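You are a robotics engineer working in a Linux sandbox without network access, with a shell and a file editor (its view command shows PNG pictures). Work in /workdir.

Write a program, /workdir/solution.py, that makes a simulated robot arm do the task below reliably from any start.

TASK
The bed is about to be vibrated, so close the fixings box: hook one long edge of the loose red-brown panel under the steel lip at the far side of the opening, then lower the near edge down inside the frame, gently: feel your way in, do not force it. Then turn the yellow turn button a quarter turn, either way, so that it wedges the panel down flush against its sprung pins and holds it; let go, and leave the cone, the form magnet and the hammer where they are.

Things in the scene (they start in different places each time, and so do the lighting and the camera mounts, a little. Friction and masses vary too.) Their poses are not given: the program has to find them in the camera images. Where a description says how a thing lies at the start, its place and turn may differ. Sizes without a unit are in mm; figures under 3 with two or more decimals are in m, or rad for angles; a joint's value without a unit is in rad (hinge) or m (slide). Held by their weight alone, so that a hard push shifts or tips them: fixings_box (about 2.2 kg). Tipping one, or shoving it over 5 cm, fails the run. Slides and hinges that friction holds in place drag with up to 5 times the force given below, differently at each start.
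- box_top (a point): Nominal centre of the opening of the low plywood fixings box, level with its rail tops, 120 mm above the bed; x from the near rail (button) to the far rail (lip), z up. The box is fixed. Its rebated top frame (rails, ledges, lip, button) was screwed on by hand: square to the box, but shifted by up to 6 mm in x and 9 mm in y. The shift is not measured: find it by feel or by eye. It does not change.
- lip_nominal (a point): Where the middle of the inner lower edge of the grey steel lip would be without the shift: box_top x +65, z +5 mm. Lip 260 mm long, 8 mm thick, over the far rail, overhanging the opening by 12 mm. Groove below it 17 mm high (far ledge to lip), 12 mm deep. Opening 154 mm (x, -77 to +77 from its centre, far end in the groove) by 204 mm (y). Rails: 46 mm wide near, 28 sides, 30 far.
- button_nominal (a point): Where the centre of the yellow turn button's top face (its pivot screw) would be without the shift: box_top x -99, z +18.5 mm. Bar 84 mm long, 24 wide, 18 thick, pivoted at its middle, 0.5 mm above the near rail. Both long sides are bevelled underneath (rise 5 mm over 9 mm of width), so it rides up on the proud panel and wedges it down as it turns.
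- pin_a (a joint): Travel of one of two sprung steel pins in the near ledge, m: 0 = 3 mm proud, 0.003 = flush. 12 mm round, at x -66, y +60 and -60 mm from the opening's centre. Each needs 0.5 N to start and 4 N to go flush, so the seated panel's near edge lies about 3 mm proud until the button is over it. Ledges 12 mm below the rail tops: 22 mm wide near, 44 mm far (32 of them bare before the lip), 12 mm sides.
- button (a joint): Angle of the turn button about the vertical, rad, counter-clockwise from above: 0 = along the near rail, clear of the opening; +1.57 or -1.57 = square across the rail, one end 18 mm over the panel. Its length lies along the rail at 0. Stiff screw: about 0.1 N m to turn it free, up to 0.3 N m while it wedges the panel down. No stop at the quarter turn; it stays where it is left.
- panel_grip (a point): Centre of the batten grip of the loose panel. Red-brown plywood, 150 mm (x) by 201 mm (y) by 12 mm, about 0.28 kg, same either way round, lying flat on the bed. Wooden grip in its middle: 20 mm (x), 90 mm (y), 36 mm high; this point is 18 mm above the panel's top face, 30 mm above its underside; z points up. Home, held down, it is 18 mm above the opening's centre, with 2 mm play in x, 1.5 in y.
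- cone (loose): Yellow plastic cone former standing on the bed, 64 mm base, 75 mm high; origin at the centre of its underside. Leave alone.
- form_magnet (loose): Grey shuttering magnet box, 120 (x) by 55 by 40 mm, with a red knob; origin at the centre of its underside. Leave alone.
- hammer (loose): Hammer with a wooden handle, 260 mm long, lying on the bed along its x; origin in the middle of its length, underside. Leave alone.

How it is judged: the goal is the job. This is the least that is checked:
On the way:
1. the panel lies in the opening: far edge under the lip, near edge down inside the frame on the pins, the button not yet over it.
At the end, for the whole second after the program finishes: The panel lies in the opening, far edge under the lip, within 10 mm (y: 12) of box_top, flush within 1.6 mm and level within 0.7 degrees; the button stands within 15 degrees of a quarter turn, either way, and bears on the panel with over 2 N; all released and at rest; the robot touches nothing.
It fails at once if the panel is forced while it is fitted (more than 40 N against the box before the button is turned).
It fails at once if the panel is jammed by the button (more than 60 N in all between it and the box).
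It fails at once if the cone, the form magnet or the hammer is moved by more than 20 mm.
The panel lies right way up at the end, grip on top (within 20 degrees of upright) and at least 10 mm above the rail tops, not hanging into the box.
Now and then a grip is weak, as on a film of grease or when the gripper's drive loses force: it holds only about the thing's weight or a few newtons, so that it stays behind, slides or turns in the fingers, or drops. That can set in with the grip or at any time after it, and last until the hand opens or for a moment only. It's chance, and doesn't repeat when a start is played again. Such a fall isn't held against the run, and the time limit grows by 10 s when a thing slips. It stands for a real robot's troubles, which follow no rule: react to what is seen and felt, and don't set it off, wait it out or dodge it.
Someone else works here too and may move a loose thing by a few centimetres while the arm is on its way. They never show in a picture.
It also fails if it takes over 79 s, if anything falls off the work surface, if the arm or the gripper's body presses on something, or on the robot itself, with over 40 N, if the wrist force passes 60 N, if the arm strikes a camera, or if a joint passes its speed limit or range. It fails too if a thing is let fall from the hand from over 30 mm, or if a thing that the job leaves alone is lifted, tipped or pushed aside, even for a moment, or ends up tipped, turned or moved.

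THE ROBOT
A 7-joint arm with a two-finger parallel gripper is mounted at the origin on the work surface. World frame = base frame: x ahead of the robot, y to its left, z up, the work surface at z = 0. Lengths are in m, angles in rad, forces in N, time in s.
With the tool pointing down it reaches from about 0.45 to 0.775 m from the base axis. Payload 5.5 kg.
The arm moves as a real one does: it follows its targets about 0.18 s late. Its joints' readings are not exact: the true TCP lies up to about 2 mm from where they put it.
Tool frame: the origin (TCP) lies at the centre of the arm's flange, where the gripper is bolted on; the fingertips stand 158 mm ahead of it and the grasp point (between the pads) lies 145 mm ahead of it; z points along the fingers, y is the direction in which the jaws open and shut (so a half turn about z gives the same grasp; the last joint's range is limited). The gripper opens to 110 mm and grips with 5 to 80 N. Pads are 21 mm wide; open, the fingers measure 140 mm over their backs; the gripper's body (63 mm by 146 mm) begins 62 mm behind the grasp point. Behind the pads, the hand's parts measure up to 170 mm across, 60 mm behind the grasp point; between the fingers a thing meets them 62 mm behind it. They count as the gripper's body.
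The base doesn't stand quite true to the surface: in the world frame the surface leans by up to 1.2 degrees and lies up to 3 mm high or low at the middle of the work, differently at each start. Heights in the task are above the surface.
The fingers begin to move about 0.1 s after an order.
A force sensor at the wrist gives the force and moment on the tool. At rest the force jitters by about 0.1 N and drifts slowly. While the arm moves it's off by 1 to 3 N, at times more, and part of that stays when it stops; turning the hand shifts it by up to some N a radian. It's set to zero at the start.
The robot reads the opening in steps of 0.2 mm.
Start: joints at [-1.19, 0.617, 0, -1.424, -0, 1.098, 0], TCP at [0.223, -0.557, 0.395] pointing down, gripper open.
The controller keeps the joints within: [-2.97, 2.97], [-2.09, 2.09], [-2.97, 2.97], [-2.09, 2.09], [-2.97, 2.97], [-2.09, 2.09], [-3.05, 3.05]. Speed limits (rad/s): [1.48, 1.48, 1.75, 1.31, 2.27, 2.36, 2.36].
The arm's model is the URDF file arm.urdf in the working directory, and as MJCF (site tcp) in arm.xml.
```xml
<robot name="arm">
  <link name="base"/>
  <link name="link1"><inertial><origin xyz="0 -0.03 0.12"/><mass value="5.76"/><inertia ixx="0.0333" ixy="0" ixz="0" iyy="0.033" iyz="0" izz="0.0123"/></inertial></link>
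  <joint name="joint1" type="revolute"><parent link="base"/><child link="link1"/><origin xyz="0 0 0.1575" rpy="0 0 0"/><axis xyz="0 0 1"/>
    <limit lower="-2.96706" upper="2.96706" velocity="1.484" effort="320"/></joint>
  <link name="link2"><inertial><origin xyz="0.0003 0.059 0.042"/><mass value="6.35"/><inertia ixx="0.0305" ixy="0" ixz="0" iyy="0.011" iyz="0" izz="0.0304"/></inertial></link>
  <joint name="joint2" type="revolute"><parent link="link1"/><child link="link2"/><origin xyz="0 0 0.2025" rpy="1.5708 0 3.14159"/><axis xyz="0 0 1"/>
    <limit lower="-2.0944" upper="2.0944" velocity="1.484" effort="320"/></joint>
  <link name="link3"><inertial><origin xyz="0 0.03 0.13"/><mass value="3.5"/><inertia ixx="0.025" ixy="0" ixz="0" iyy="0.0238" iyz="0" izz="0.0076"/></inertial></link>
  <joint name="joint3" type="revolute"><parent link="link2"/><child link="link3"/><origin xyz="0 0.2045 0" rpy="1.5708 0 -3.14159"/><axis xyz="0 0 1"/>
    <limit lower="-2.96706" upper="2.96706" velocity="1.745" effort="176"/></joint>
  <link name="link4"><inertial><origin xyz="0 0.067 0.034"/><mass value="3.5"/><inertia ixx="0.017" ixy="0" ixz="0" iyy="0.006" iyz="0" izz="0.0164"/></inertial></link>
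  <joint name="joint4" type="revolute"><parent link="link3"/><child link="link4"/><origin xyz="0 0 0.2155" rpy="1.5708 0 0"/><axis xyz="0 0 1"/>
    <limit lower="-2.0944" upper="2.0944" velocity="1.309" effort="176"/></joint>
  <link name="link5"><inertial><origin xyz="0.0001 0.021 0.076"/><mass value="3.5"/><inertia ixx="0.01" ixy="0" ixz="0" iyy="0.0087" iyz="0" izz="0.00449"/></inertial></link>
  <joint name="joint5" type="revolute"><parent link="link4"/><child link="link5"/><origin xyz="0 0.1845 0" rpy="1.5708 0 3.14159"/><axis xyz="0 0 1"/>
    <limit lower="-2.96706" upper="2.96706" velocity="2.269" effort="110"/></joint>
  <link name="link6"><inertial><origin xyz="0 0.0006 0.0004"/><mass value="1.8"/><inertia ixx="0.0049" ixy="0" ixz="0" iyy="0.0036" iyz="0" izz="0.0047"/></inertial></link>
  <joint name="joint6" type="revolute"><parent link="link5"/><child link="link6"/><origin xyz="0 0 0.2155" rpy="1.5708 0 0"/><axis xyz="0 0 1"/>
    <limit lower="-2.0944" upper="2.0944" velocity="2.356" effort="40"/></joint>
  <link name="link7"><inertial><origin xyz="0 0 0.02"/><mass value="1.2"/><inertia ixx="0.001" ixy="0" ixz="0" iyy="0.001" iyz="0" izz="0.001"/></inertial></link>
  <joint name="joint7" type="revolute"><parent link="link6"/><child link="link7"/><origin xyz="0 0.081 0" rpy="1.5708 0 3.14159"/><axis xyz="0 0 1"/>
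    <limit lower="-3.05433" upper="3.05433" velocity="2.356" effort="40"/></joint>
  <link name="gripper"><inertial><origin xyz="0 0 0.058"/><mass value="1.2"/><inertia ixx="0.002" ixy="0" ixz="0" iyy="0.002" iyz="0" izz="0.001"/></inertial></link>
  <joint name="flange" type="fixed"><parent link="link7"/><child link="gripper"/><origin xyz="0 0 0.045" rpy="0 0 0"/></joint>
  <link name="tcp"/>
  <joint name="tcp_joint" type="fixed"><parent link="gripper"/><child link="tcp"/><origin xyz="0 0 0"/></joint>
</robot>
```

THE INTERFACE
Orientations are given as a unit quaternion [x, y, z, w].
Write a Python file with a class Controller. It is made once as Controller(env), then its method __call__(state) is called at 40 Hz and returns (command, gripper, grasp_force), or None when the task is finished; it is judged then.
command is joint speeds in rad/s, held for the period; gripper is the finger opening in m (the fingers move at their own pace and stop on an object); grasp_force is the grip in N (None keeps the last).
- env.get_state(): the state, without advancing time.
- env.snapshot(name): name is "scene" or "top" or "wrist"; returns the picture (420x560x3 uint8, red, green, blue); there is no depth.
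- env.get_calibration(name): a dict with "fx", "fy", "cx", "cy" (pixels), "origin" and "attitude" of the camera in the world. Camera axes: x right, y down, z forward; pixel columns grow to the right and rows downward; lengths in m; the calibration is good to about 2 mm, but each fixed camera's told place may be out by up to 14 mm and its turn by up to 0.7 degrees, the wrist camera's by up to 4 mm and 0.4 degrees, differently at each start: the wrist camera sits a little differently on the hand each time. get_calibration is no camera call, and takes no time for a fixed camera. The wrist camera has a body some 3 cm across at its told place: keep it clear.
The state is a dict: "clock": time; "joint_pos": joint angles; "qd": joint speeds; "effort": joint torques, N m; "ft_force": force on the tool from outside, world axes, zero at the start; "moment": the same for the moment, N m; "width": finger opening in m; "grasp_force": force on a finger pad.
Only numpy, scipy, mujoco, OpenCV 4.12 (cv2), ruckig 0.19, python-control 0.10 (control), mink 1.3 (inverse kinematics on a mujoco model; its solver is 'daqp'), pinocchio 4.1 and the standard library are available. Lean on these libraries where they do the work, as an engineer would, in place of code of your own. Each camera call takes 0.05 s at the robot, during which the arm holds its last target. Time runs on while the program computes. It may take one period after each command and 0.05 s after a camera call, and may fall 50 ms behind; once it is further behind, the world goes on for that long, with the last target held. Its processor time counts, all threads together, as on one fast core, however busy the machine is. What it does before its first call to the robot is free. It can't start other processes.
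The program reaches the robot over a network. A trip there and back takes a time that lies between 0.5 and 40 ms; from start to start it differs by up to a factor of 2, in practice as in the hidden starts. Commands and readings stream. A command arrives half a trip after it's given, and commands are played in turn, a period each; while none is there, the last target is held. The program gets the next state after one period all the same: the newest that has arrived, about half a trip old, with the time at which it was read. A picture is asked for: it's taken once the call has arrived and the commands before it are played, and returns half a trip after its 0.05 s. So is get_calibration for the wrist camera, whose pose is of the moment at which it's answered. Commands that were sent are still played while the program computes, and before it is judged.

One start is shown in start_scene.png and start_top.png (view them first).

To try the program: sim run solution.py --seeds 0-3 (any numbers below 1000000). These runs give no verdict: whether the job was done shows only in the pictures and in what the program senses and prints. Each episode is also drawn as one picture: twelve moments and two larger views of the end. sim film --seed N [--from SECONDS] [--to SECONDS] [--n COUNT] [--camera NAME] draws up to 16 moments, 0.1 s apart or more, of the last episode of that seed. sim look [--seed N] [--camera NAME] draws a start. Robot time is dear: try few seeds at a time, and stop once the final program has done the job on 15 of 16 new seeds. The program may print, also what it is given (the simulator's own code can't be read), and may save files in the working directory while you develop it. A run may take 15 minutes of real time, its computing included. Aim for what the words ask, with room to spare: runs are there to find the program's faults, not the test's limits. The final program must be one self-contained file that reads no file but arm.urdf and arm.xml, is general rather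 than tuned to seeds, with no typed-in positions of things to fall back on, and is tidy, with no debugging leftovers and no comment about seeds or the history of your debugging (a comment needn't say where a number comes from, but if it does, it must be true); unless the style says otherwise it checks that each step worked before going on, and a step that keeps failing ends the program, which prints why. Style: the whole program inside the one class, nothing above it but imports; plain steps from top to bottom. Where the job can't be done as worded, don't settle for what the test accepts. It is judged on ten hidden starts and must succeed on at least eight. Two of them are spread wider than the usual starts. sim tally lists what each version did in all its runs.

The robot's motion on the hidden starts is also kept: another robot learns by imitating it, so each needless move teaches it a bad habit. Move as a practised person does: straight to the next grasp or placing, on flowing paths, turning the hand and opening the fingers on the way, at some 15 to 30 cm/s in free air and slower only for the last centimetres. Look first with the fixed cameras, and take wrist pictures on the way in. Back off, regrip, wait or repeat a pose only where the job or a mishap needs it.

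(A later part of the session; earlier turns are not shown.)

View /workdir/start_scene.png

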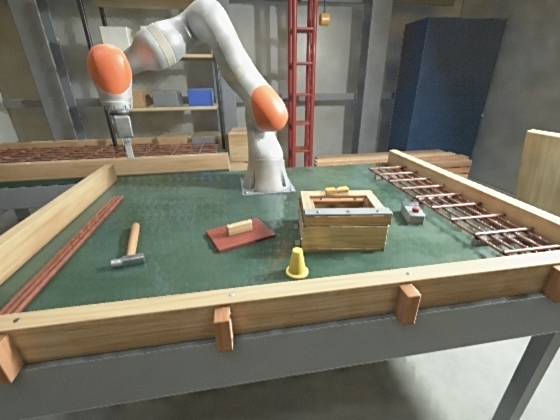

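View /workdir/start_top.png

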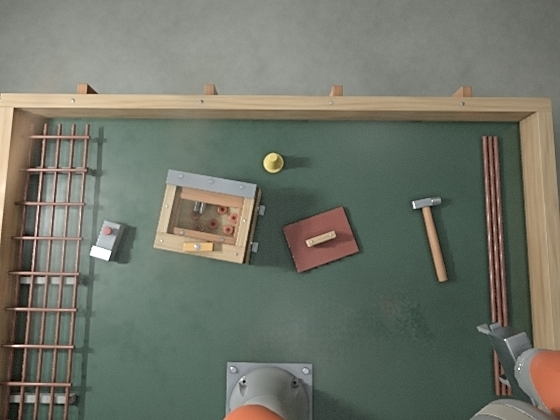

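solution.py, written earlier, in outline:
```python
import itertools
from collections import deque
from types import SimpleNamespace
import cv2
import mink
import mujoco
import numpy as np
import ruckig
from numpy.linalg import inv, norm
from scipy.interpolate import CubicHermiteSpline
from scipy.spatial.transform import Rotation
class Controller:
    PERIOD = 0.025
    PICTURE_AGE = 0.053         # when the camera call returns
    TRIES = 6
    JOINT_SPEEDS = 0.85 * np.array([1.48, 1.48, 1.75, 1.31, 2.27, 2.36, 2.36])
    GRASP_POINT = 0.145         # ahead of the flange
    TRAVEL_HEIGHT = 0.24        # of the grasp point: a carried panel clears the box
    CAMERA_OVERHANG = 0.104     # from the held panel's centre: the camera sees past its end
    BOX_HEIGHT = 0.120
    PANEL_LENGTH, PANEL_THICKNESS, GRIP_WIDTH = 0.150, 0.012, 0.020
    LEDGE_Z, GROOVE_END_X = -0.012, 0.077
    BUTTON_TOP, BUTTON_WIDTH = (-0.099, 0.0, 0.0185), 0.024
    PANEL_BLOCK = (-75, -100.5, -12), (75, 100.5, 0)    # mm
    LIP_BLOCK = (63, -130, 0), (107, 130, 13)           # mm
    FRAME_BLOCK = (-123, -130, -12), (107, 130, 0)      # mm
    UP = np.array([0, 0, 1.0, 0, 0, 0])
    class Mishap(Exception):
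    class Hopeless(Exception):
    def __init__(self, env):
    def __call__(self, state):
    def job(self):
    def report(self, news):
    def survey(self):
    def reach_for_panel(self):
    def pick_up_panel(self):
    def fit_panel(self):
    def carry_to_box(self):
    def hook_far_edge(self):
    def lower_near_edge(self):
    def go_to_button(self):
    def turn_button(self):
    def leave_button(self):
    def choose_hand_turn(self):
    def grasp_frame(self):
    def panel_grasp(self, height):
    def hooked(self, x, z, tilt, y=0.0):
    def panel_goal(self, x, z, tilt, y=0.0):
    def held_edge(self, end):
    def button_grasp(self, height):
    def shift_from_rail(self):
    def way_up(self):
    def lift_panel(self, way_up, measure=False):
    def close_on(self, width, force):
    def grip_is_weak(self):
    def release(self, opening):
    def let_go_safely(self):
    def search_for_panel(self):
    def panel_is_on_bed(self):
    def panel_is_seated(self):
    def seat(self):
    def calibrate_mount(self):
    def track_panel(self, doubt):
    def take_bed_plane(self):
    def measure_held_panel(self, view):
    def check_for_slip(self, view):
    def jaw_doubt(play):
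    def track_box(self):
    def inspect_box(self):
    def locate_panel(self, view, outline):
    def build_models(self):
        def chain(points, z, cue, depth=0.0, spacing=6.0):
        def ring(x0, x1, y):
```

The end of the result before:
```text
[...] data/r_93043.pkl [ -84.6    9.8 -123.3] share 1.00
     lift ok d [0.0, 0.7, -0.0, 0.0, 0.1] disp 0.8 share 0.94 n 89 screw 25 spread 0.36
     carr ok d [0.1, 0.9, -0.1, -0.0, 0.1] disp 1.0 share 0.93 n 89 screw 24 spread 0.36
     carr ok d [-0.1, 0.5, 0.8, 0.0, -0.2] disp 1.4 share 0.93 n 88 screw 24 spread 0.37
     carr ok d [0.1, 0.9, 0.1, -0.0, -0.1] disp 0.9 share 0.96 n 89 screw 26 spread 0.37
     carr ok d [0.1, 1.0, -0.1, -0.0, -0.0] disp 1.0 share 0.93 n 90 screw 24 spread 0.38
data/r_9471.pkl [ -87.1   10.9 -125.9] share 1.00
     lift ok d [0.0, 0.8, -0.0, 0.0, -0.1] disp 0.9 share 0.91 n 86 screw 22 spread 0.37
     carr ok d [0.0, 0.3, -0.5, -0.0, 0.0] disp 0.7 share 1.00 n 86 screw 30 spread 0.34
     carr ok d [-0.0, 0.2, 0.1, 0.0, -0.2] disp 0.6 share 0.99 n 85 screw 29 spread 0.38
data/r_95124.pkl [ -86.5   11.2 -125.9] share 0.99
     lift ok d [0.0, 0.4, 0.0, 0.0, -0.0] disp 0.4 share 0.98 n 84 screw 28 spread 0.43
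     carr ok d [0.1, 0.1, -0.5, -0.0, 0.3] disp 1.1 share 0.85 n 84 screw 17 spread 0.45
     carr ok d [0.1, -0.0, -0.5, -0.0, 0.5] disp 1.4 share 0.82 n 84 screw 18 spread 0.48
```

```bash
cd /workdir && python -c "
import cv2,numpy as np
im=cv2.imread('pics/film_44_103.png')
t=[im[50:150,680:800],im[50:150,980:1100],im[275:375,380:500],im[275:375,690:810]]
cv2.imwrite('m3.png',cv2.resize(np.hstack(t),None,fx=4,fy=4,interpolation=cv2.INTER_CUBIC))"; python -c "
import pickle
for e in pickle.load(open('data/r_4072.pkl','rb'))['ev']: print(e[:200])" | head -70;  python dev/plot.py data/r_4072.pkl
```

View /workdir/m3.png

View /workdir/m2.png

```text
0.09   fit pads [-85.5, 5.05, -123.93, 0.0, -0.11, 0.1] True sd [0.47, 0.6, 0.45] score 17.0  
0.17 reach_for_panel
4.14   fit panel_edges [507.09, 228.62, 12.14, -1.11, 0.38, 61.1] True sd [0.35, 0.31, 0.73] score 23.1  
4.74   fit panel_edges [507.73, 229.16, 13.53, -1.11, 0.38, 61.02] True sd [0.32, 0.21, 0.56] score 12.8  
5.64 pick_up_panel
5.97 lift_panel
6.47   fit panel_edges [508.35, 228.65, 23.62, -0.88, 0.24, 60.88] True sd [1.29, 0.18, 0.59] score 12.5 held [20.34, -0.02, -17.69, -0.24, 0.04, -90.14] 
6.72 carry_to_box
8.99   fit slip_marks [461.63, -210.23, 220.97, 6.67, 0.35, 1.74] True sd [0.1, 0.31, 0.33] score 15.9 held [20.68, -0.02, -17.67, -0.27, 0.04, -90.14] 
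8.99   fit frame_edges [468.49, -232.06, 117.36, -1.12, 0.3, -0.72] True sd [0.33, 0.28, 0.77] score 15.2  
9.82   fit slip_marks [447.24, -224.97, 182.12, 9.43, 0.14, -0.66] True sd [0.1, 0.31, 0.3] score 16.5 held [20.54, -0.1, -17.47, -0.28, 0.04, -90.14] 
9.82   fit frame_edges [468.72, -232.34, 117.76, -1.1, 0.25, -0.55] True sd [0.26, 0.22, 0.61] score 16.4  
9.82 hook_far_edge
11.09   halt far [58.95, -4.84, 34.0] F [-1.37 -0.09  4.71  0.35  0.09  0.06]
11.09 lift_panel
11.79 carry_to_box
12.03   fit slip_marks [454.54, -232.72, 210.53, 13.89, 2.15, -0.62] True sd [0.12, 0.38, 0.42] score 10.8 held [19.72, 0.02, -18.77, 1.81, 0.03, -90.15] 
12.03   fit frame_edges [468.46, -232.34, 117.77, -1.08, 0.25, -0.79] True sd [0.34, 0.34, 0.83] score 10.3  
12.81   fit slip_marks [444.56, -228.11, 181.2, 9.56, 1.08, -0.8] True sd [0.12, 0.36, 0.37] score 12.0 held [19.27, 0.03, -19.09, 2.47, 0.02, -90.15] 
12.81   fit frame_edges [468.52, -232.26, 117.22, -1.13, 0.19, -0.67] True sd [0.26, 0.21, 0.6] score 15.4  
12.81 hook_far_edge
13.91   halt far [58.97, -1.7, 37.12] F [-0.87  0.58  3.3  -0.08  0.07 -0.03]
13.91 lift_panel
14.61 carry_to_box
14.84   fit slip_marks [454.35, -233.84, 211.85, 13.85, 0.76, -0.7] True sd [0.1, 0.35, 0.33] score 14.3 held [19.36, 0.13, -19.33, 2.56, 0.02, -90.15] 
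14.84   fit frame_edges [468.42, -232.34, 117.76, -1.11, 0.2, -0.76] True sd [0.33, 0.23, 0.76] score 13.4  
15.62   fit slip_marks [444.55, -226.57, 181.22, 9.53, 0.7, -0.77] True sd [0.12, 0.36, 0.37] score 11.9 held [19.26, 0.03, -19.08, 2.47, 0.02, -90.15] 
15.62   fit frame_edges [467.88, -232.45, 116.58, -1.17, 0.17, -0.67] True sd [0.26, 0.2, 0.73] score 12.1  
15.62 hook_far_edge
17.10   halt far [58.96, -8.39, 30.45] F [-0.91 -1.02  3.9   0.29  0.06  0.04]
17.82 let_go_safely
18.18 search_for_panel
19.98   fit pads [462.74, -220.64, 11.83, -9.19, -0.17, 179.42] False sd [1.77, 1.58, 9.29] score 11.1  inbox [-7.44, 12.03, -108.84, -8.01, -0.43, -179.94]
19.98   fit pads [462.74, -220.68, 11.86, -9.19, -0.18, 179.42] False sd [1.76, 1.56, 9.25] score 11.1  inbox [-7.44, 12.0, -108.81, -8.01, -0.44, -179.94]
19.98   fit pads [463.07, -232.9, 121.22, 4.61, -0.28, 179.74] True sd [0.32, 0.39, 1.51] score 22.5  inbox [-4.73, -0.52, 0.49, 5.79, -0.38, -179.58]
19.98   fit pads [463.07, -232.9, 121.22, 4.61, -0.28, 179.74] True sd [0.32, 0.39, 1.51] score 22.5  inbox [-4.73, -0.52, 0.49, 5.79, -0.38, -179.58]
19.98   fit pads [463.23, -233.05, 122.0, 4.37, -0.25, 179.74] True sd [0.32, 0.4, 1.56] score 21.5  inbox [-4.54, -0.67, 1.27, 5.55, -0.35, -179.58]
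19.98   fit pads [463.23, -233.05, 122.0, 4.37, -0.25, 179.74] True sd [0.32, 0.4, 1.56] score 21.5  inbox [-4.54, -0.67, 1.27, 5.55, -0.35, -179.58]
19.98   fit pads [463.06, -232.89, 121.17, 4.62, -0.28, -0.27] True sd [0.32, 0.39, 1.52] score 22.6  inbox [-4.73, -0.5, 0.43, 5.8, -0.38, 0.42]
19.98   fit pads [463.06, -232.89, 121.17, 4.62, -0.28, -0.27] True sd [0.32, 0.39, 1.52] score 22.6  inbox [-4.73, -0.5, 0.43, 5.8, -0.38, 0.42]
19.98   fit pads [463.08, -232.91, 121.24, 4.64, -0.28, -0.27] True sd [0.32, 0.39, 1.52] score 22.4  inbox [-4.72, -0.52, 0.5, 5.81, -0.38, 0.42]
19.98   fit pads [463.08, -232.91, 121.24, 4.64, -0.28, -0.27] True sd [0.32, 0.39, 1.52] score 22.4  inbox [-4.72, -0.52, 0.5, 5.81, -0.38, 0.42]
19.98   fit pads [463.09, -232.92, 121.33, 4.66, -0.25, -0.27] True sd [0.32, 0.39, 1.53] score 22.2  inbox [-4.7, -0.53, 0.59, 5.83, -0.35, 0.42]
19.98   fit pads [463.09, -232.92, 121.33, 4.66, -0.25, -0.27] True sd [0.32, 0.39, 1.53] score 22.2  inbox [-4.7, -0.53, 0.59, 5.83, -0.35, 0.42]
19.98   fit pads [462.96, -232.86, 120.67, 4.76, -0.63, -0.29] True sd [0.32, 0.37, 1.55] score 22.7  inbox [-4.85, -0.48, -0.06, 5.95, -0.72, 0.39]
19.98   fit pads [462.96, -232.86, 120.67, 4.76, -0.63, -0.29] True sd [0.32, 0.37, 1.55] score 22.7  inbox [-4.85, -0.48, -0.06, 5.95, -0.72, 0.39]
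19.98   fit pads [463.15, -232.92, 121.55, 4.13, -0.66, -0.32] True sd [0.25, 0.36, 1.41] score 24.3  inbox [-4.64, -0.54, 0.81, 5.31, -0.76, 0.36]
19.98   fit pads [463.15, -232.92, 121.55, 4.13, -0.66, -0.32] True sd [0.25, 0.36, 1.41] score 24.3  inbox [-4.64, -0.54, 0.81, 5.31, -0.76, 0.36]
19.98   fit pads [449.86, -256.21, 205.1, -52.18, -4.84, 86.39] False sd [0.92, 2.65, 1.62] score 6.9  inbox [-15.94, -24.21, 84.55, -50.92, -5.46, 86.8]
19.98   fit pads [449.86, -256.21, 205.1, -52.18, -4.84, 86.39] False sd [0.92, 2.65, 1.62] score 6.9  inbox [-15.94, -24.21, 84.55, -50.92, -5.46, 86.8]
19.98   fit pads [486.24, -259.0, 202.04, 58.76, -6.89, 88.23] False sd [2.41, 3.92, 2.31] score 1.9  inbox [20.4, -26.56, 80.74, 60.05, -6.39, 88.67]
19.98   fit pads [488.52, -258.72, 203.47, 55.08, -7.88, 87.15] False sd [1.17, 3.18, 1.67] score 6.0  inbox [22.7, -26.26, 82.12, 56.38, -7.41, 87.61]
19.98 go_to_button
21.36   fit button_edges [369.36, -231.54, 137.24, -1.17, 0.17, -2.76] True sd [0.24, 0.36, 0.49] score 7.8  inbox [-98.09, -0.29, 18.42, 0.0, 0.0, -2.1]
21.36   fit screw_edges [465.92, -235.05, 126.73, -0.17, 0.15, -0.62] True sd [0.81, 0.74, 1.45] score 4.8  inbox [-2.64, -2.35, 5.95, 1.0, -0.0, 0.05]
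21.36 reach_for_panel
21.98   fit pads [464.69, -232.95, 122.25, 2.64, 0.73, -0.75] True sd [0.23, 0.29, 1.02] score 12.5  inbox [-3.99, -0.26, 1.5, 3.81, 0.6, -0.07]
22.61   fit pads [465.64, -233.34, 122.69, 2.69, 0.74, -1.31] True sd [0.3, 0.26, 1.2] score 8.6  inbox [-3.03, -0.64, 1.92, 3.85, 0.62, -0.63]
24.86 pick_up_panel
25.18 lift_panel
27.24   fit panel_edges [448.07, -233.82, 146.65, 12.87, -0.5, -0.81] True sd [1.3, 0.31, 0.63] score 8.1 held [20.46, 1.09, -16.79, -1.1, -0.02, -89.47] 
27.54 carry_to_box
27.73   fit slip_marks [448.51, -232.71, 206.28, 12.83, -0.53, -0.8] False sd [0.17, 0.46, 0.44] score 8.3 held [21.74, 0.99, -16.54, -1.16, -0.02, -89.47] 
27.73 let_go_safely
33.48 reach_for_panel
34.03   fit panel_edges [507.58, 229.48, 14.04, -1.08, 0.37, 60.84] True sd [0.26, 0.17, 0.38] score 12.2  
34.98 pick_up_panel
35.31 lift_panel
35.82   fit panel_edges [507.55, 229.3, 24.47, -0.87, 0.21, 60.76] True sd [1.28, 0.19, 0.59] score 12.8 held [21.06, -0.03, -18.19, -0.23, 0.07, -90.09] 
36.07 carry_to_box
Exception ignored on flushing sys.stdout:
BrokenPipeError: [Errno 32] Broken pipe
```

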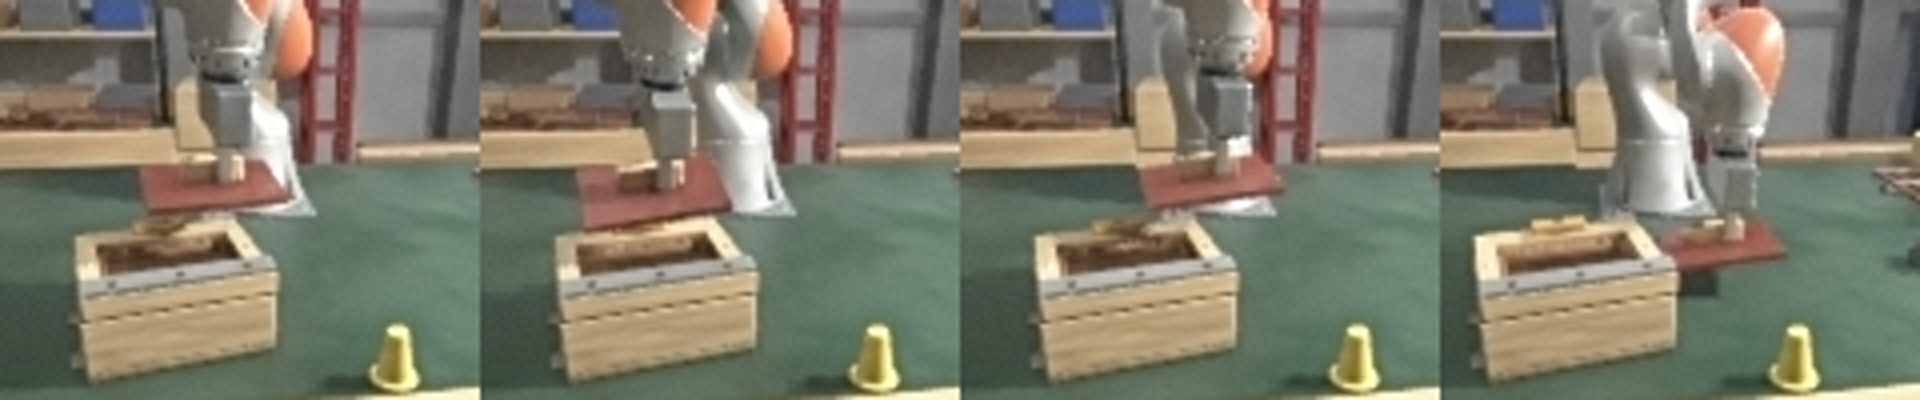

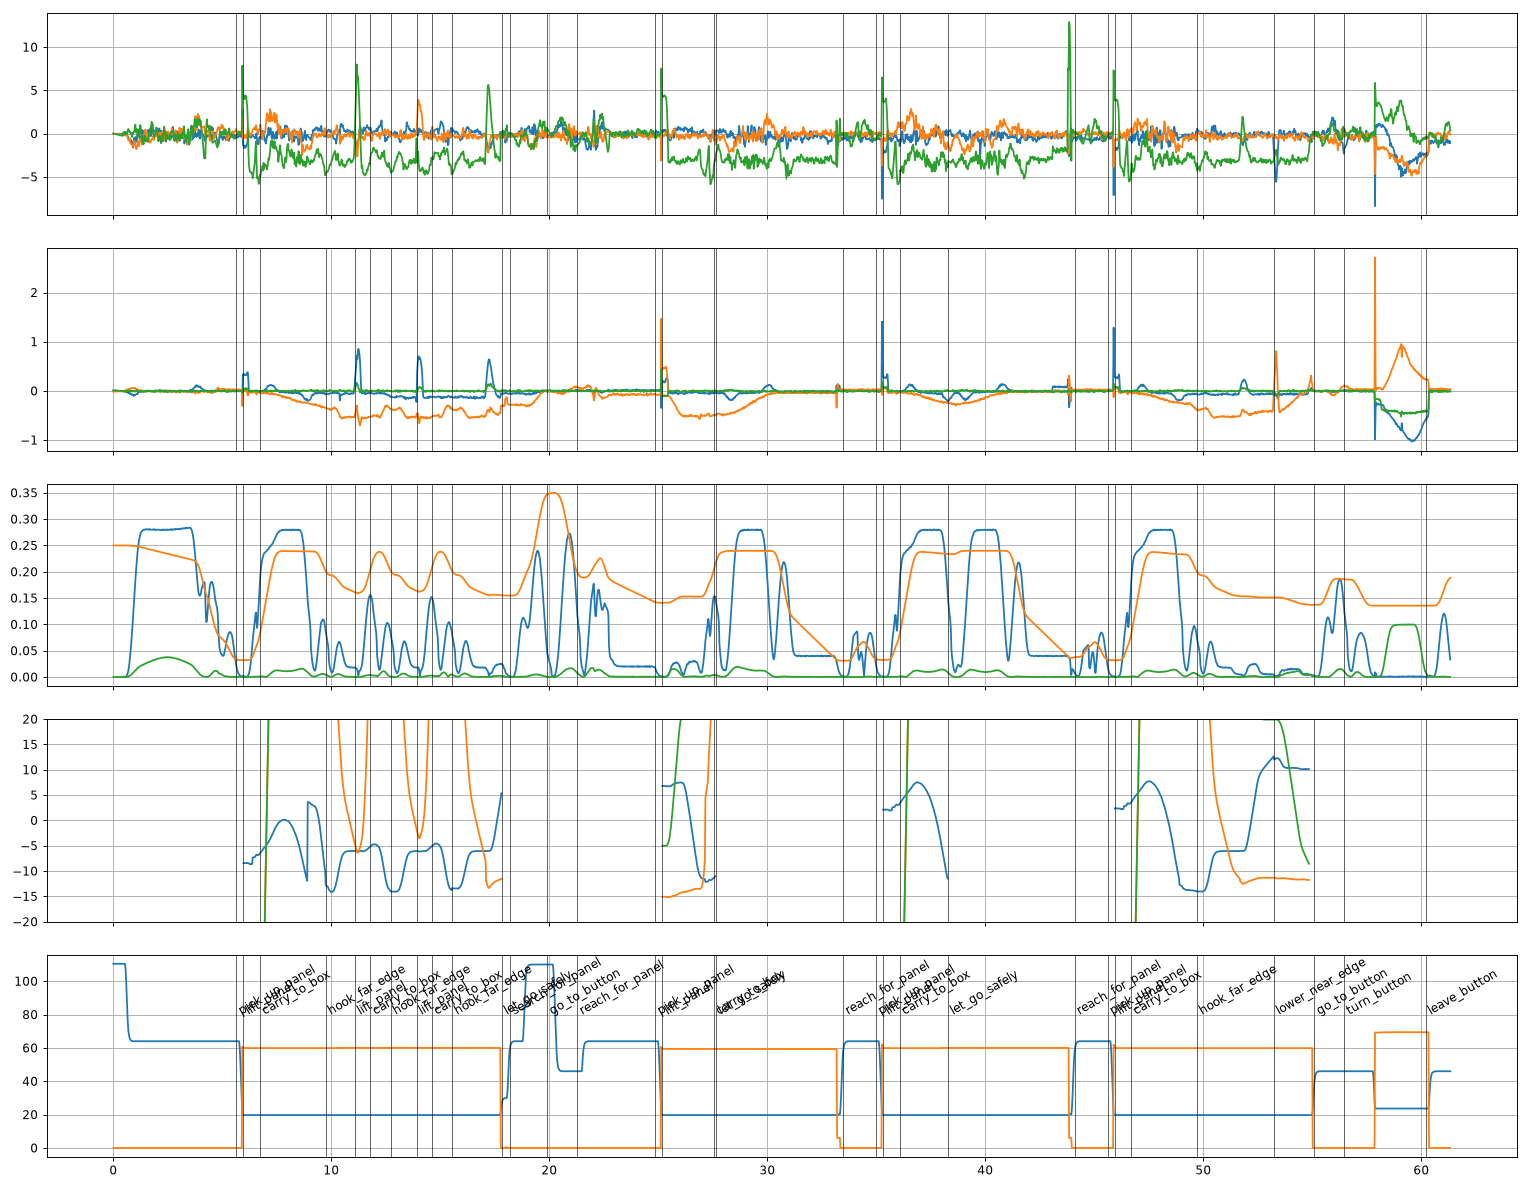

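```bash
cd /workdir && cat > dev/t_top2.py <<'EOF'
import sys,pickle,glob,cv2,numpy as np,time
sys.path.insert(0,'.')
from solution import Controller as C
from types import SimpleNamespace as NS
c=C.__new__(C); c.build_models(); cv2.setNumThreads(1)
v0=pickle.load(open('data/r_70015.pkl','rb'))['views'][1]; ims=[]
for i in [1,2,3,4,5,6]+list(range(9,int(sys.argv[1])+1)):
    im=cv2.imread(f'pics/look_{i}.png')[...,::-1].copy(); v=NS(image=im,free=np.ones((420,560),'u1'),pose=v0.pose,lens=v0.lens)
    t=time.process_time(); o=c.panel_outline(v); P=c.flat_panel(v,o,.012)
    mid=c.on_plane(v,np.array([[280.,210]]),.12)[0]
    b,m0=c.match_frame(v,c.pose(mid),.55,(-20,0,20)); b,m=c.match_frame(v,b,.04,np.arange(-30,31,2))
    # runner-up: hide the box and search again
    v2=NS(image=im.copy(),free=v.free.copy(),pose=v.pose,lens=v.lens); c.cover(v2,b,((-100,-100,0),(100,100,0)))
    _,r=c.match_frame(v2,c.pose(mid),.55,(-20,0,20))
    s=cv2.minAreaRect(c.on_plane(v,o,.012)[:,:2].astype('f'))[1]
    print(i,np.round(P[:2,3],2),np.round(sorted(s),3),np.round(b[:2,3],2),round(np.degrees(c.yaw(b))),'coarse %.2f rival %.2f fine %.2f'%(m0,r,m))
    for T,E in((P,c.panel_edges),(b,c.frame_edges)):
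        for q in c.project(v,T,E[::2,:3]).clip(0,(559,419)): im[int(q[1]),int(q[0])]=(0,255,255)
    ims.append(im[40:320,60:500,::-1])
ims=ims[-42:]
cv2.imwrite('m.png',np.vstack([np.hstack(ims[i:i+6]) for i in range(0,42,6)]))
EOF
python dev/t_top2.py 73
```

View /workdir/m.png

```text
1 [0.51 0.16] [0.144 0.193] [ 0.56 -0.27] 12 coarse 0.68 rival 0.21 fine 0.84
2 [ 0.61 -0.25] [0.144 0.194] [0.49 0.29] -14 coarse 0.64 rival 0.13 fine 0.72
3 [0.63 0.05] [0.143 0.194] [ 0.52 -0.3 ] 0 coarse 0.77 rival 0.15 fine 0.76
4 [ 0.56 -0.16] [0.144 0.195] [0.61 0.13] -14 coarse 0.65 rival 0.19 fine 0.78
5 [0.64 0.12] [0.143 0.195] [ 0.53 -0.26] -6 coarse 0.65 rival 0.14 fine 0.76
6 [ 0.57 -0.14] [0.144 0.193] [0.55 0.31] -4 coarse 0.62 rival 0.23 fine 0.67
9 [0.58 0.16] [0.145 0.199] [ 0.51 -0.29] -10 coarse 0.59 rival 0.18 fine 0.78
10 [ 0.56 -0.14] [0.146 0.196] [0.59 0.18] 6 coarse 0.34 rival 0.33 fine 0.76
11 [0.59 0.3 ] [0.141 0.191] [ 0.55 -0.13] 8 coarse 0.59 rival 0.16 fine 0.76
12 [ 0.6  -0.23] [0.144 0.193] [0.54 0.13] -12 coarse 0.64 rival 0.14 fine 0.78
13 [ 0.61 -0.08] [0.144 0.193] [0.46 0.31] -14 coarse 0.49 rival 0.20 fine 0.75
14 [0.49 0.33] [0.148 0.198] [ 0.5  -0.26] -12 coarse 0.59 rival 0.14 fine 0.79
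15 [0.71 0.14] [0.142 0.191] [ 0.55 -0.09] -8 coarse 0.61 rival 0.14 fine 0.75
16 [0.51 0.32] [0.145 0.197] [ 0.55 -0.11] 8 coarse 0.63 rival 0.12 fine 0.80
17 [ 0.59 -0.28] [0.142 0.194] [0.54 0.26] -14 coarse 0.67 rival 0.16 fine 0.73
18 [0.53 0.23] [0.142 0.191] [ 0.61 -0.19] -4 coarse 0.76 rival 0.17 fine 0.82
19 [ 0.48 -0.24] [0.145 0.195] [0.56 0.29] -6 coarse 0.64 rival 0.17 fine 0.71
20 [0.6  0.23] [0.143 0.192] [ 0.58 -0.09] -14 coarse 0.68 rival 0.13 fine 0.80
21 [0.67 0.22] [0.142 0.191] [ 0.56 -0.25] -14 coarse 0.66 rival 0.14 fine 0.80
22 [0.52 0.33] [0.148 0.195] [ 0.48 -0.22] 0 coarse 0.78 rival 0.13 fine 0.78
23 [ 0.59 -0.14] [0.145 0.195] [0.57 0.25] -12 coarse 0.58 rival 0.13 fine 0.72
24 [0.57 0.25] [0.146 0.2  ] [ 0.59 -0.19] 4 coarse 0.74 rival 0.23 fine 0.79
25 [ 0.53 -0.12] [0.143 0.193] [0.52 0.21] -14 coarse 0.63 rival 0.13 fine 0.78
26 [0.46 0.18] [0.146 0.198] [ 0.48 -0.26] -2 coarse 0.75 rival 0.15 fine 0.77
27 [ 0.45 -0.25] [0.142 0.193] [0.49 0.23] -4 coarse 0.35 rival 0.31 fine 0.68
28 [ 0.52 -0.15] [0.145 0.193] [0.57 0.15] 4 coarse 0.66 rival 0.14 fine 0.69
29 [0.59 0.15] [0.146 0.195] [ 0.51 -0.18] -8 coarse 0.65 rival 0.14 fine 0.81
30 [ 0.47 -0.09] [0.143 0.196] [0.48 0.27] -14 coarse 0.65 rival 0.21 fine 0.76
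31 [ 0.57 -0.3 ] [0.148 0.196] [0.51 0.21] -6 coarse 0.60 rival 0.21 fine 0.71
32 [ 0.49 -0.18] [0.146 0.199] [0.48 0.17] 4 coarse 0.75 rival 0.14 fine 0.79
33 [ 0.48 -0.16] [0.137 0.19 ] [1.2  0.33] 0 coarse 0.36 rival 0.35 fine 0.39
34 [0.53 0.22] [0.138 0.191] [ 0.6  -0.06] -4 coarse 0.68 rival 0.12 fine 0.75
35 [ 0.58 -0.1 ] [0.144 0.195] [0.63 0.21] 0 coarse 0.76 rival 0.16 fine 0.77
36 [0.51 0.14] [0.145 0.195] [ 0.61 -0.13] -4 coarse 0.77 rival 0.14 fine 0.82
37 [0.59 0.15] [0.145 0.195] [ 0.51 -0.2 ] 0 coarse 0.74 rival 0.17 fine 0.74
38 [0.5  0.23] [0.149 0.197] [ 0.52 -0.21] 4 coarse 0.72 rival 0.12 fine 0.78
39 [0.66 0.24] [0.141 0.191] [ 0.56 -0.18] 14 coarse 0.50 rival 0.29 fine 0.79
40 [ 0.67 -0.16] [0.146 0.196] [0.57 0.26] -6 coarse 0.64 rival 0.12 fine 0.70
41 [ 0.63 -0.12] [0.145 0.198] [0.55 0.26] -2 coarse 0.71 rival 0.15 fine 0.70
42 [0.65 0.14] [0.143 0.195] [ 0.57 -0.15] -12 coarse 0.52 rival 0.24 fine 0.68
43 [0.47 0.33] [0.145 0.196] [ 0.49 -0.3 ] 2 coarse 0.74 rival 0.14 fine 0.75
44 [ 0.51 -0.2 ] [0.144 0.193] [ 1.19 -0.37] -2 coarse 0.35 rival 0.35 fine 0.36
45 [ 0.48 -0.06] [0.148 0.197] [0.52 0.27] 12 coarse 0.61 rival 0.21 fine 0.78
46 [ 0.5  -0.08] [0.144 0.195] [0.57 0.2 ] -10 coarse 0.54 rival 0.12 fine 0.70
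47 [0.66 0.17] [0.145 0.196] [ 0.55 -0.24] -4 coarse 0.34 rival 0.32 fine 0.77
48 [ 0.64 -0.24] [0.146 0.198] [0.47 0.28] -4 coarse 0.70 rival 0.16 fine 0.73
49 [0.54 0.18] [0.146 0.197] [ 0.54 -0.25] 12 coarse 0.44 rival 0.27 fine 0.77
50 [ 0.06 -0.8 ] [0.151 0.204] [ 0.53 -0.13] -2 coarse 0.79 rival 0.14 fine 0.82
51 [0.6  0.22] [0.146 0.2  ] [ 0.62 -0.13] -12 coarse 0.51 rival 0.31 fine 0.78
52 [ 0.65 -0.19] [0.148 0.199] [0.52 0.29] 4 coarse 0.66 rival 0.18 fine 0.72
53 [ 0.5  -0.15] [0.141 0.191] [0.61 0.12] -2 coarse 0.74 rival 0.19 fine 0.74
54 [ 0.64 -0.27] [0.142 0.192] [0.57 0.3 ] -6 coarse 0.65 rival 0.15 fine 0.74
55 [0.47 0.15] [0.14  0.192] [ 0.5  -0.24] -14 coarse 0.64 rival 0.13 fine 0.76
56 [0.56 0.3 ] [0.144 0.192] [ 0.52 -0.11] -10 coarse 0.60 rival 0.14 fine 0.77
57 [0.51 0.26] [0.141 0.191] [ 0.5  -0.27] 2 coarse 0.74 rival 0.14 fine 0.76
58 [0.67 0.27] [0.145 0.193] [ 0.61 -0.2 ] -8 coarse 0.66 rival 0.12 fine 0.80
59 [0.67 0.14] [0.144 0.194] [ 0.53 -0.24] -12 coarse 0.64 rival 0.15 fine 0.80
60 [ 0.6  -0.22] [0.146 0.198] [0.55 0.24] 10 coarse 0.60 rival 0.14 fine 0.75
61 [0.65 0.14] [0.143 0.195] [ 0.61 -0.14] 0 coarse 0.81 rival 0.17 fine 0.80
62 [ 0.5  -0.23] [0.145 0.196] [0.64 0.13] -10 coarse 0.54 rival 0.13 fine 0.75
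63 [ 0.59 -0.23] [0.143 0.191] [0.57 0.29] -8 coarse 0.60 rival 0.24 fine 0.78
64 [0.46 0.18] [0.141 0.193] [ 0.45 -0.25] 0 coarse 0.73 rival 0.14 fine 0.76
65 [ 0.44 -0.18] [0.145 0.196] [0.58 0.14] 8 coarse 0.63 rival 0.19 fine 0.78
66 [ 0.59 -0.13] [0.145 0.194] [0.5  0.27] 12 coarse 0.61 rival 0.12 fine 0.75
67 [ 0.62 -0.18] [0.145 0.197] [0.52 0.16] -8 coarse 0.61 rival 0.19 fine 0.74
68 [ 0.62 -0.19] [0.148 0.2  ] [0.55 0.29] 14 coarse 0.64 rival 0.14 fine 0.73
69 [ 0.46 -0.3 ] [0.148 0.196] [0.55 0.24] 4 coarse 0.68 rival 0.25 fine 0.70
70 [0.53 0.19] [0.143 0.195] [ 0.57 -0.29] 10 coarse 0.62 rival 0.15 fine 0.78
71 [ 0.56 -0.28] [0.142 0.192] [0.59 0.22] 0 coarse 0.79 rival 0.24 fine 0.79
72 [ 0.65 -0.19] [0.146 0.197] [0.54 0.3 ] -14 coarse 0.51 rival 0.30 fine 0.75
73 [0.43 0.26] [0.144 0.197] [ 0.62 -0.11] -8 coarse 0.60 rival 0.22 fine 0.78
```

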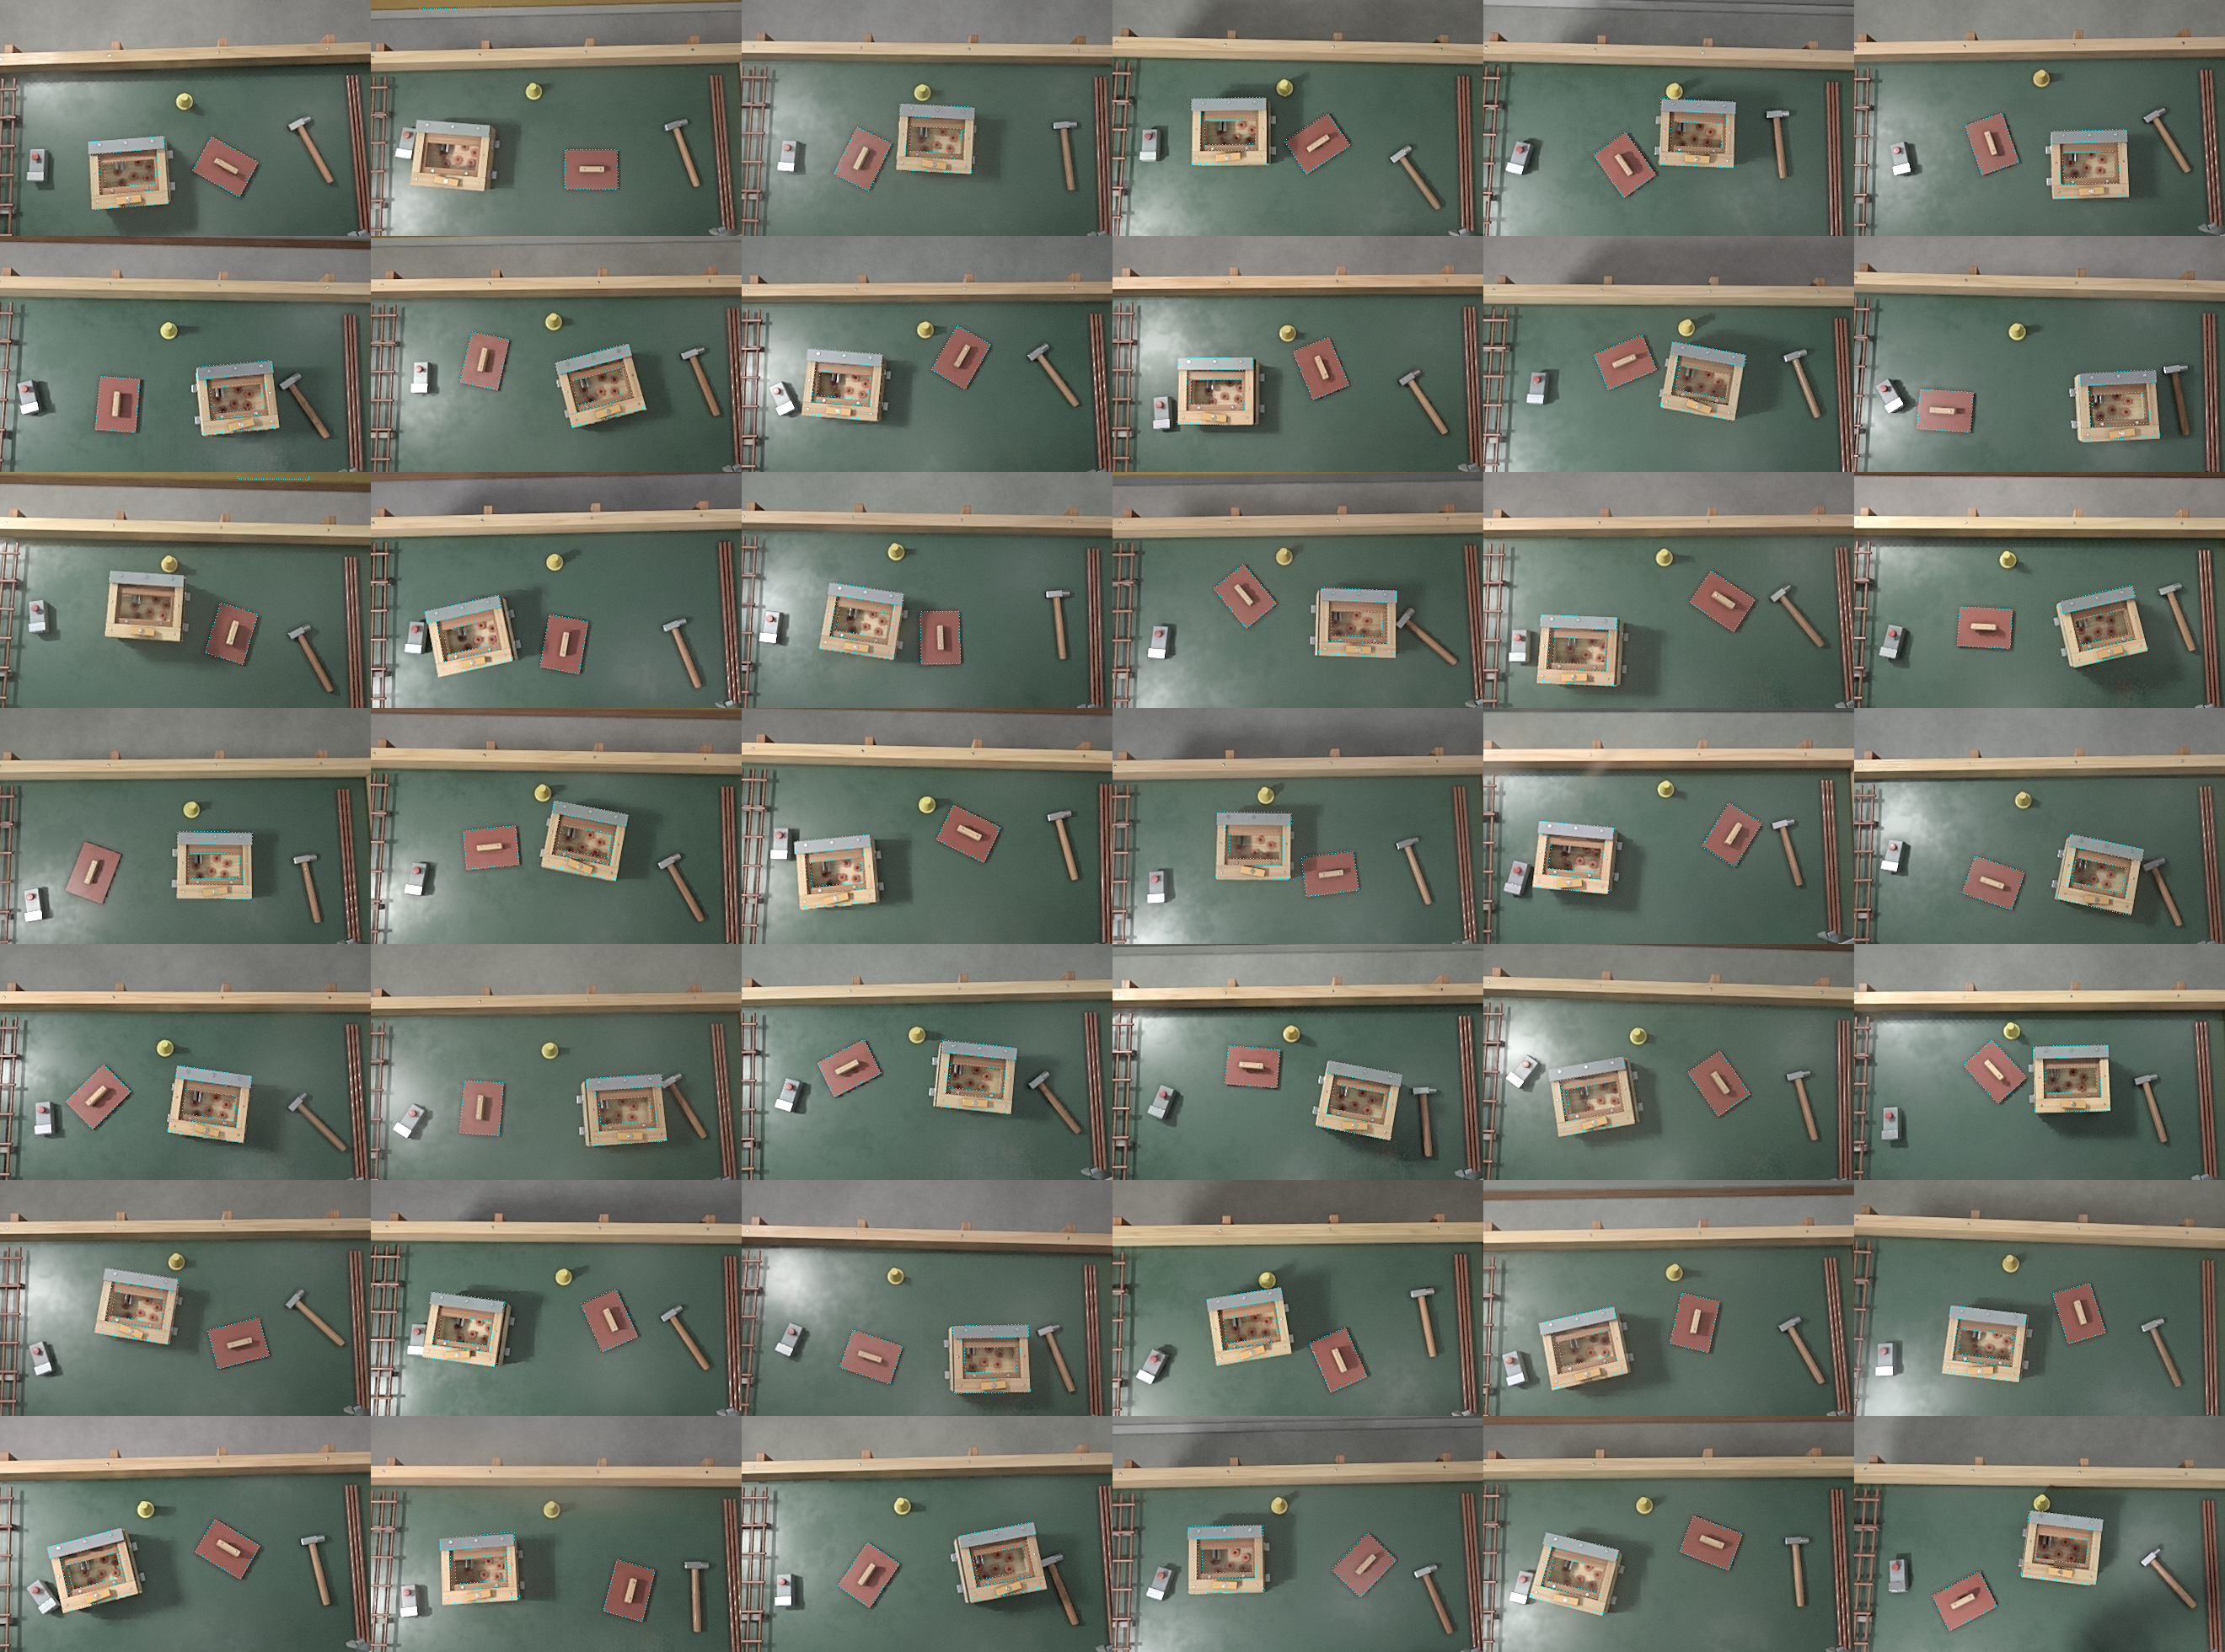

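```bash
cd /workdir && cat > dev/t_col.py <<'EOF'
import sys,pickle,glob,cv2,numpy as np
sys.path.insert(0,'.')
from solution import Controller as C
c=C.__new__(C)
def patches(im):
    red=(cv2.blur(c.redness(im),(3,3))>.18).astype('u1'); red=cv2.morphologyEx(red,cv2.MORPH_OPEN,np.ones((5,5),'u1'))
    n,lab,st,cen=cv2.connectedComponentsWithStats(red); L=np.log(im+8.)
    return [(cen[k],st[k,4],np.percentile((L[...,1]-L[...,2])[lab==k],[5,50,95])) for k in range(1,n) if st[k,4]>1200]
P=[];O=[]
for i in [1,2,3,4,5,6]+list(range(9,74)):
    for cen,a,q in patches(cv2.imread(f'pics/look_{i}.png')[...,::-1]):
        if 100<cen[1]<300 and 90<cen[0]<420 and a>2000: P.append(q)
        elif cen[1]>300 and cen[0]>200: O.append(q)
np.set_printoptions(precision=2,suppress=True)
print(len(P),np.percentile(P,[0,10,50,90,100],axis=0)); print(len(O),np.percentile(O,[0,10,50,90,100],axis=0))
W=[]
for n in glob.glob('data/r_*'):
    for v in pickle.load(open(n,'rb'))['views']:
        if v.by in('reach_for_panel','search_for_panel'):
            p=patches(v.image)
            if p: W.append(max(p,key=lambda x:x[1])[2])
print(len(W),np.percentile(W,[0,10,50,90,100],axis=0))
EOF
python dev/t_col.py
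```

```text
70 [[0.03 0.05 0.07]
 [0.05 0.06 0.09]
 [0.07 0.08 0.11]
 [0.08 0.09 0.13]
 [0.09 0.1  0.14]]
88 [[0.14 0.26 0.28]
 [0.18 0.27 0.3 ]
 [0.2  0.29 0.32]
 [0.23 0.3  0.33]
 [0.26 0.31 0.37]]
93 [[0.04 0.08 0.1 ]
 [0.05 0.09 0.12]
 [0.07 0.1  0.13]
 [0.09 0.11 0.15]
 [0.1  0.13 0.2 ]]
```

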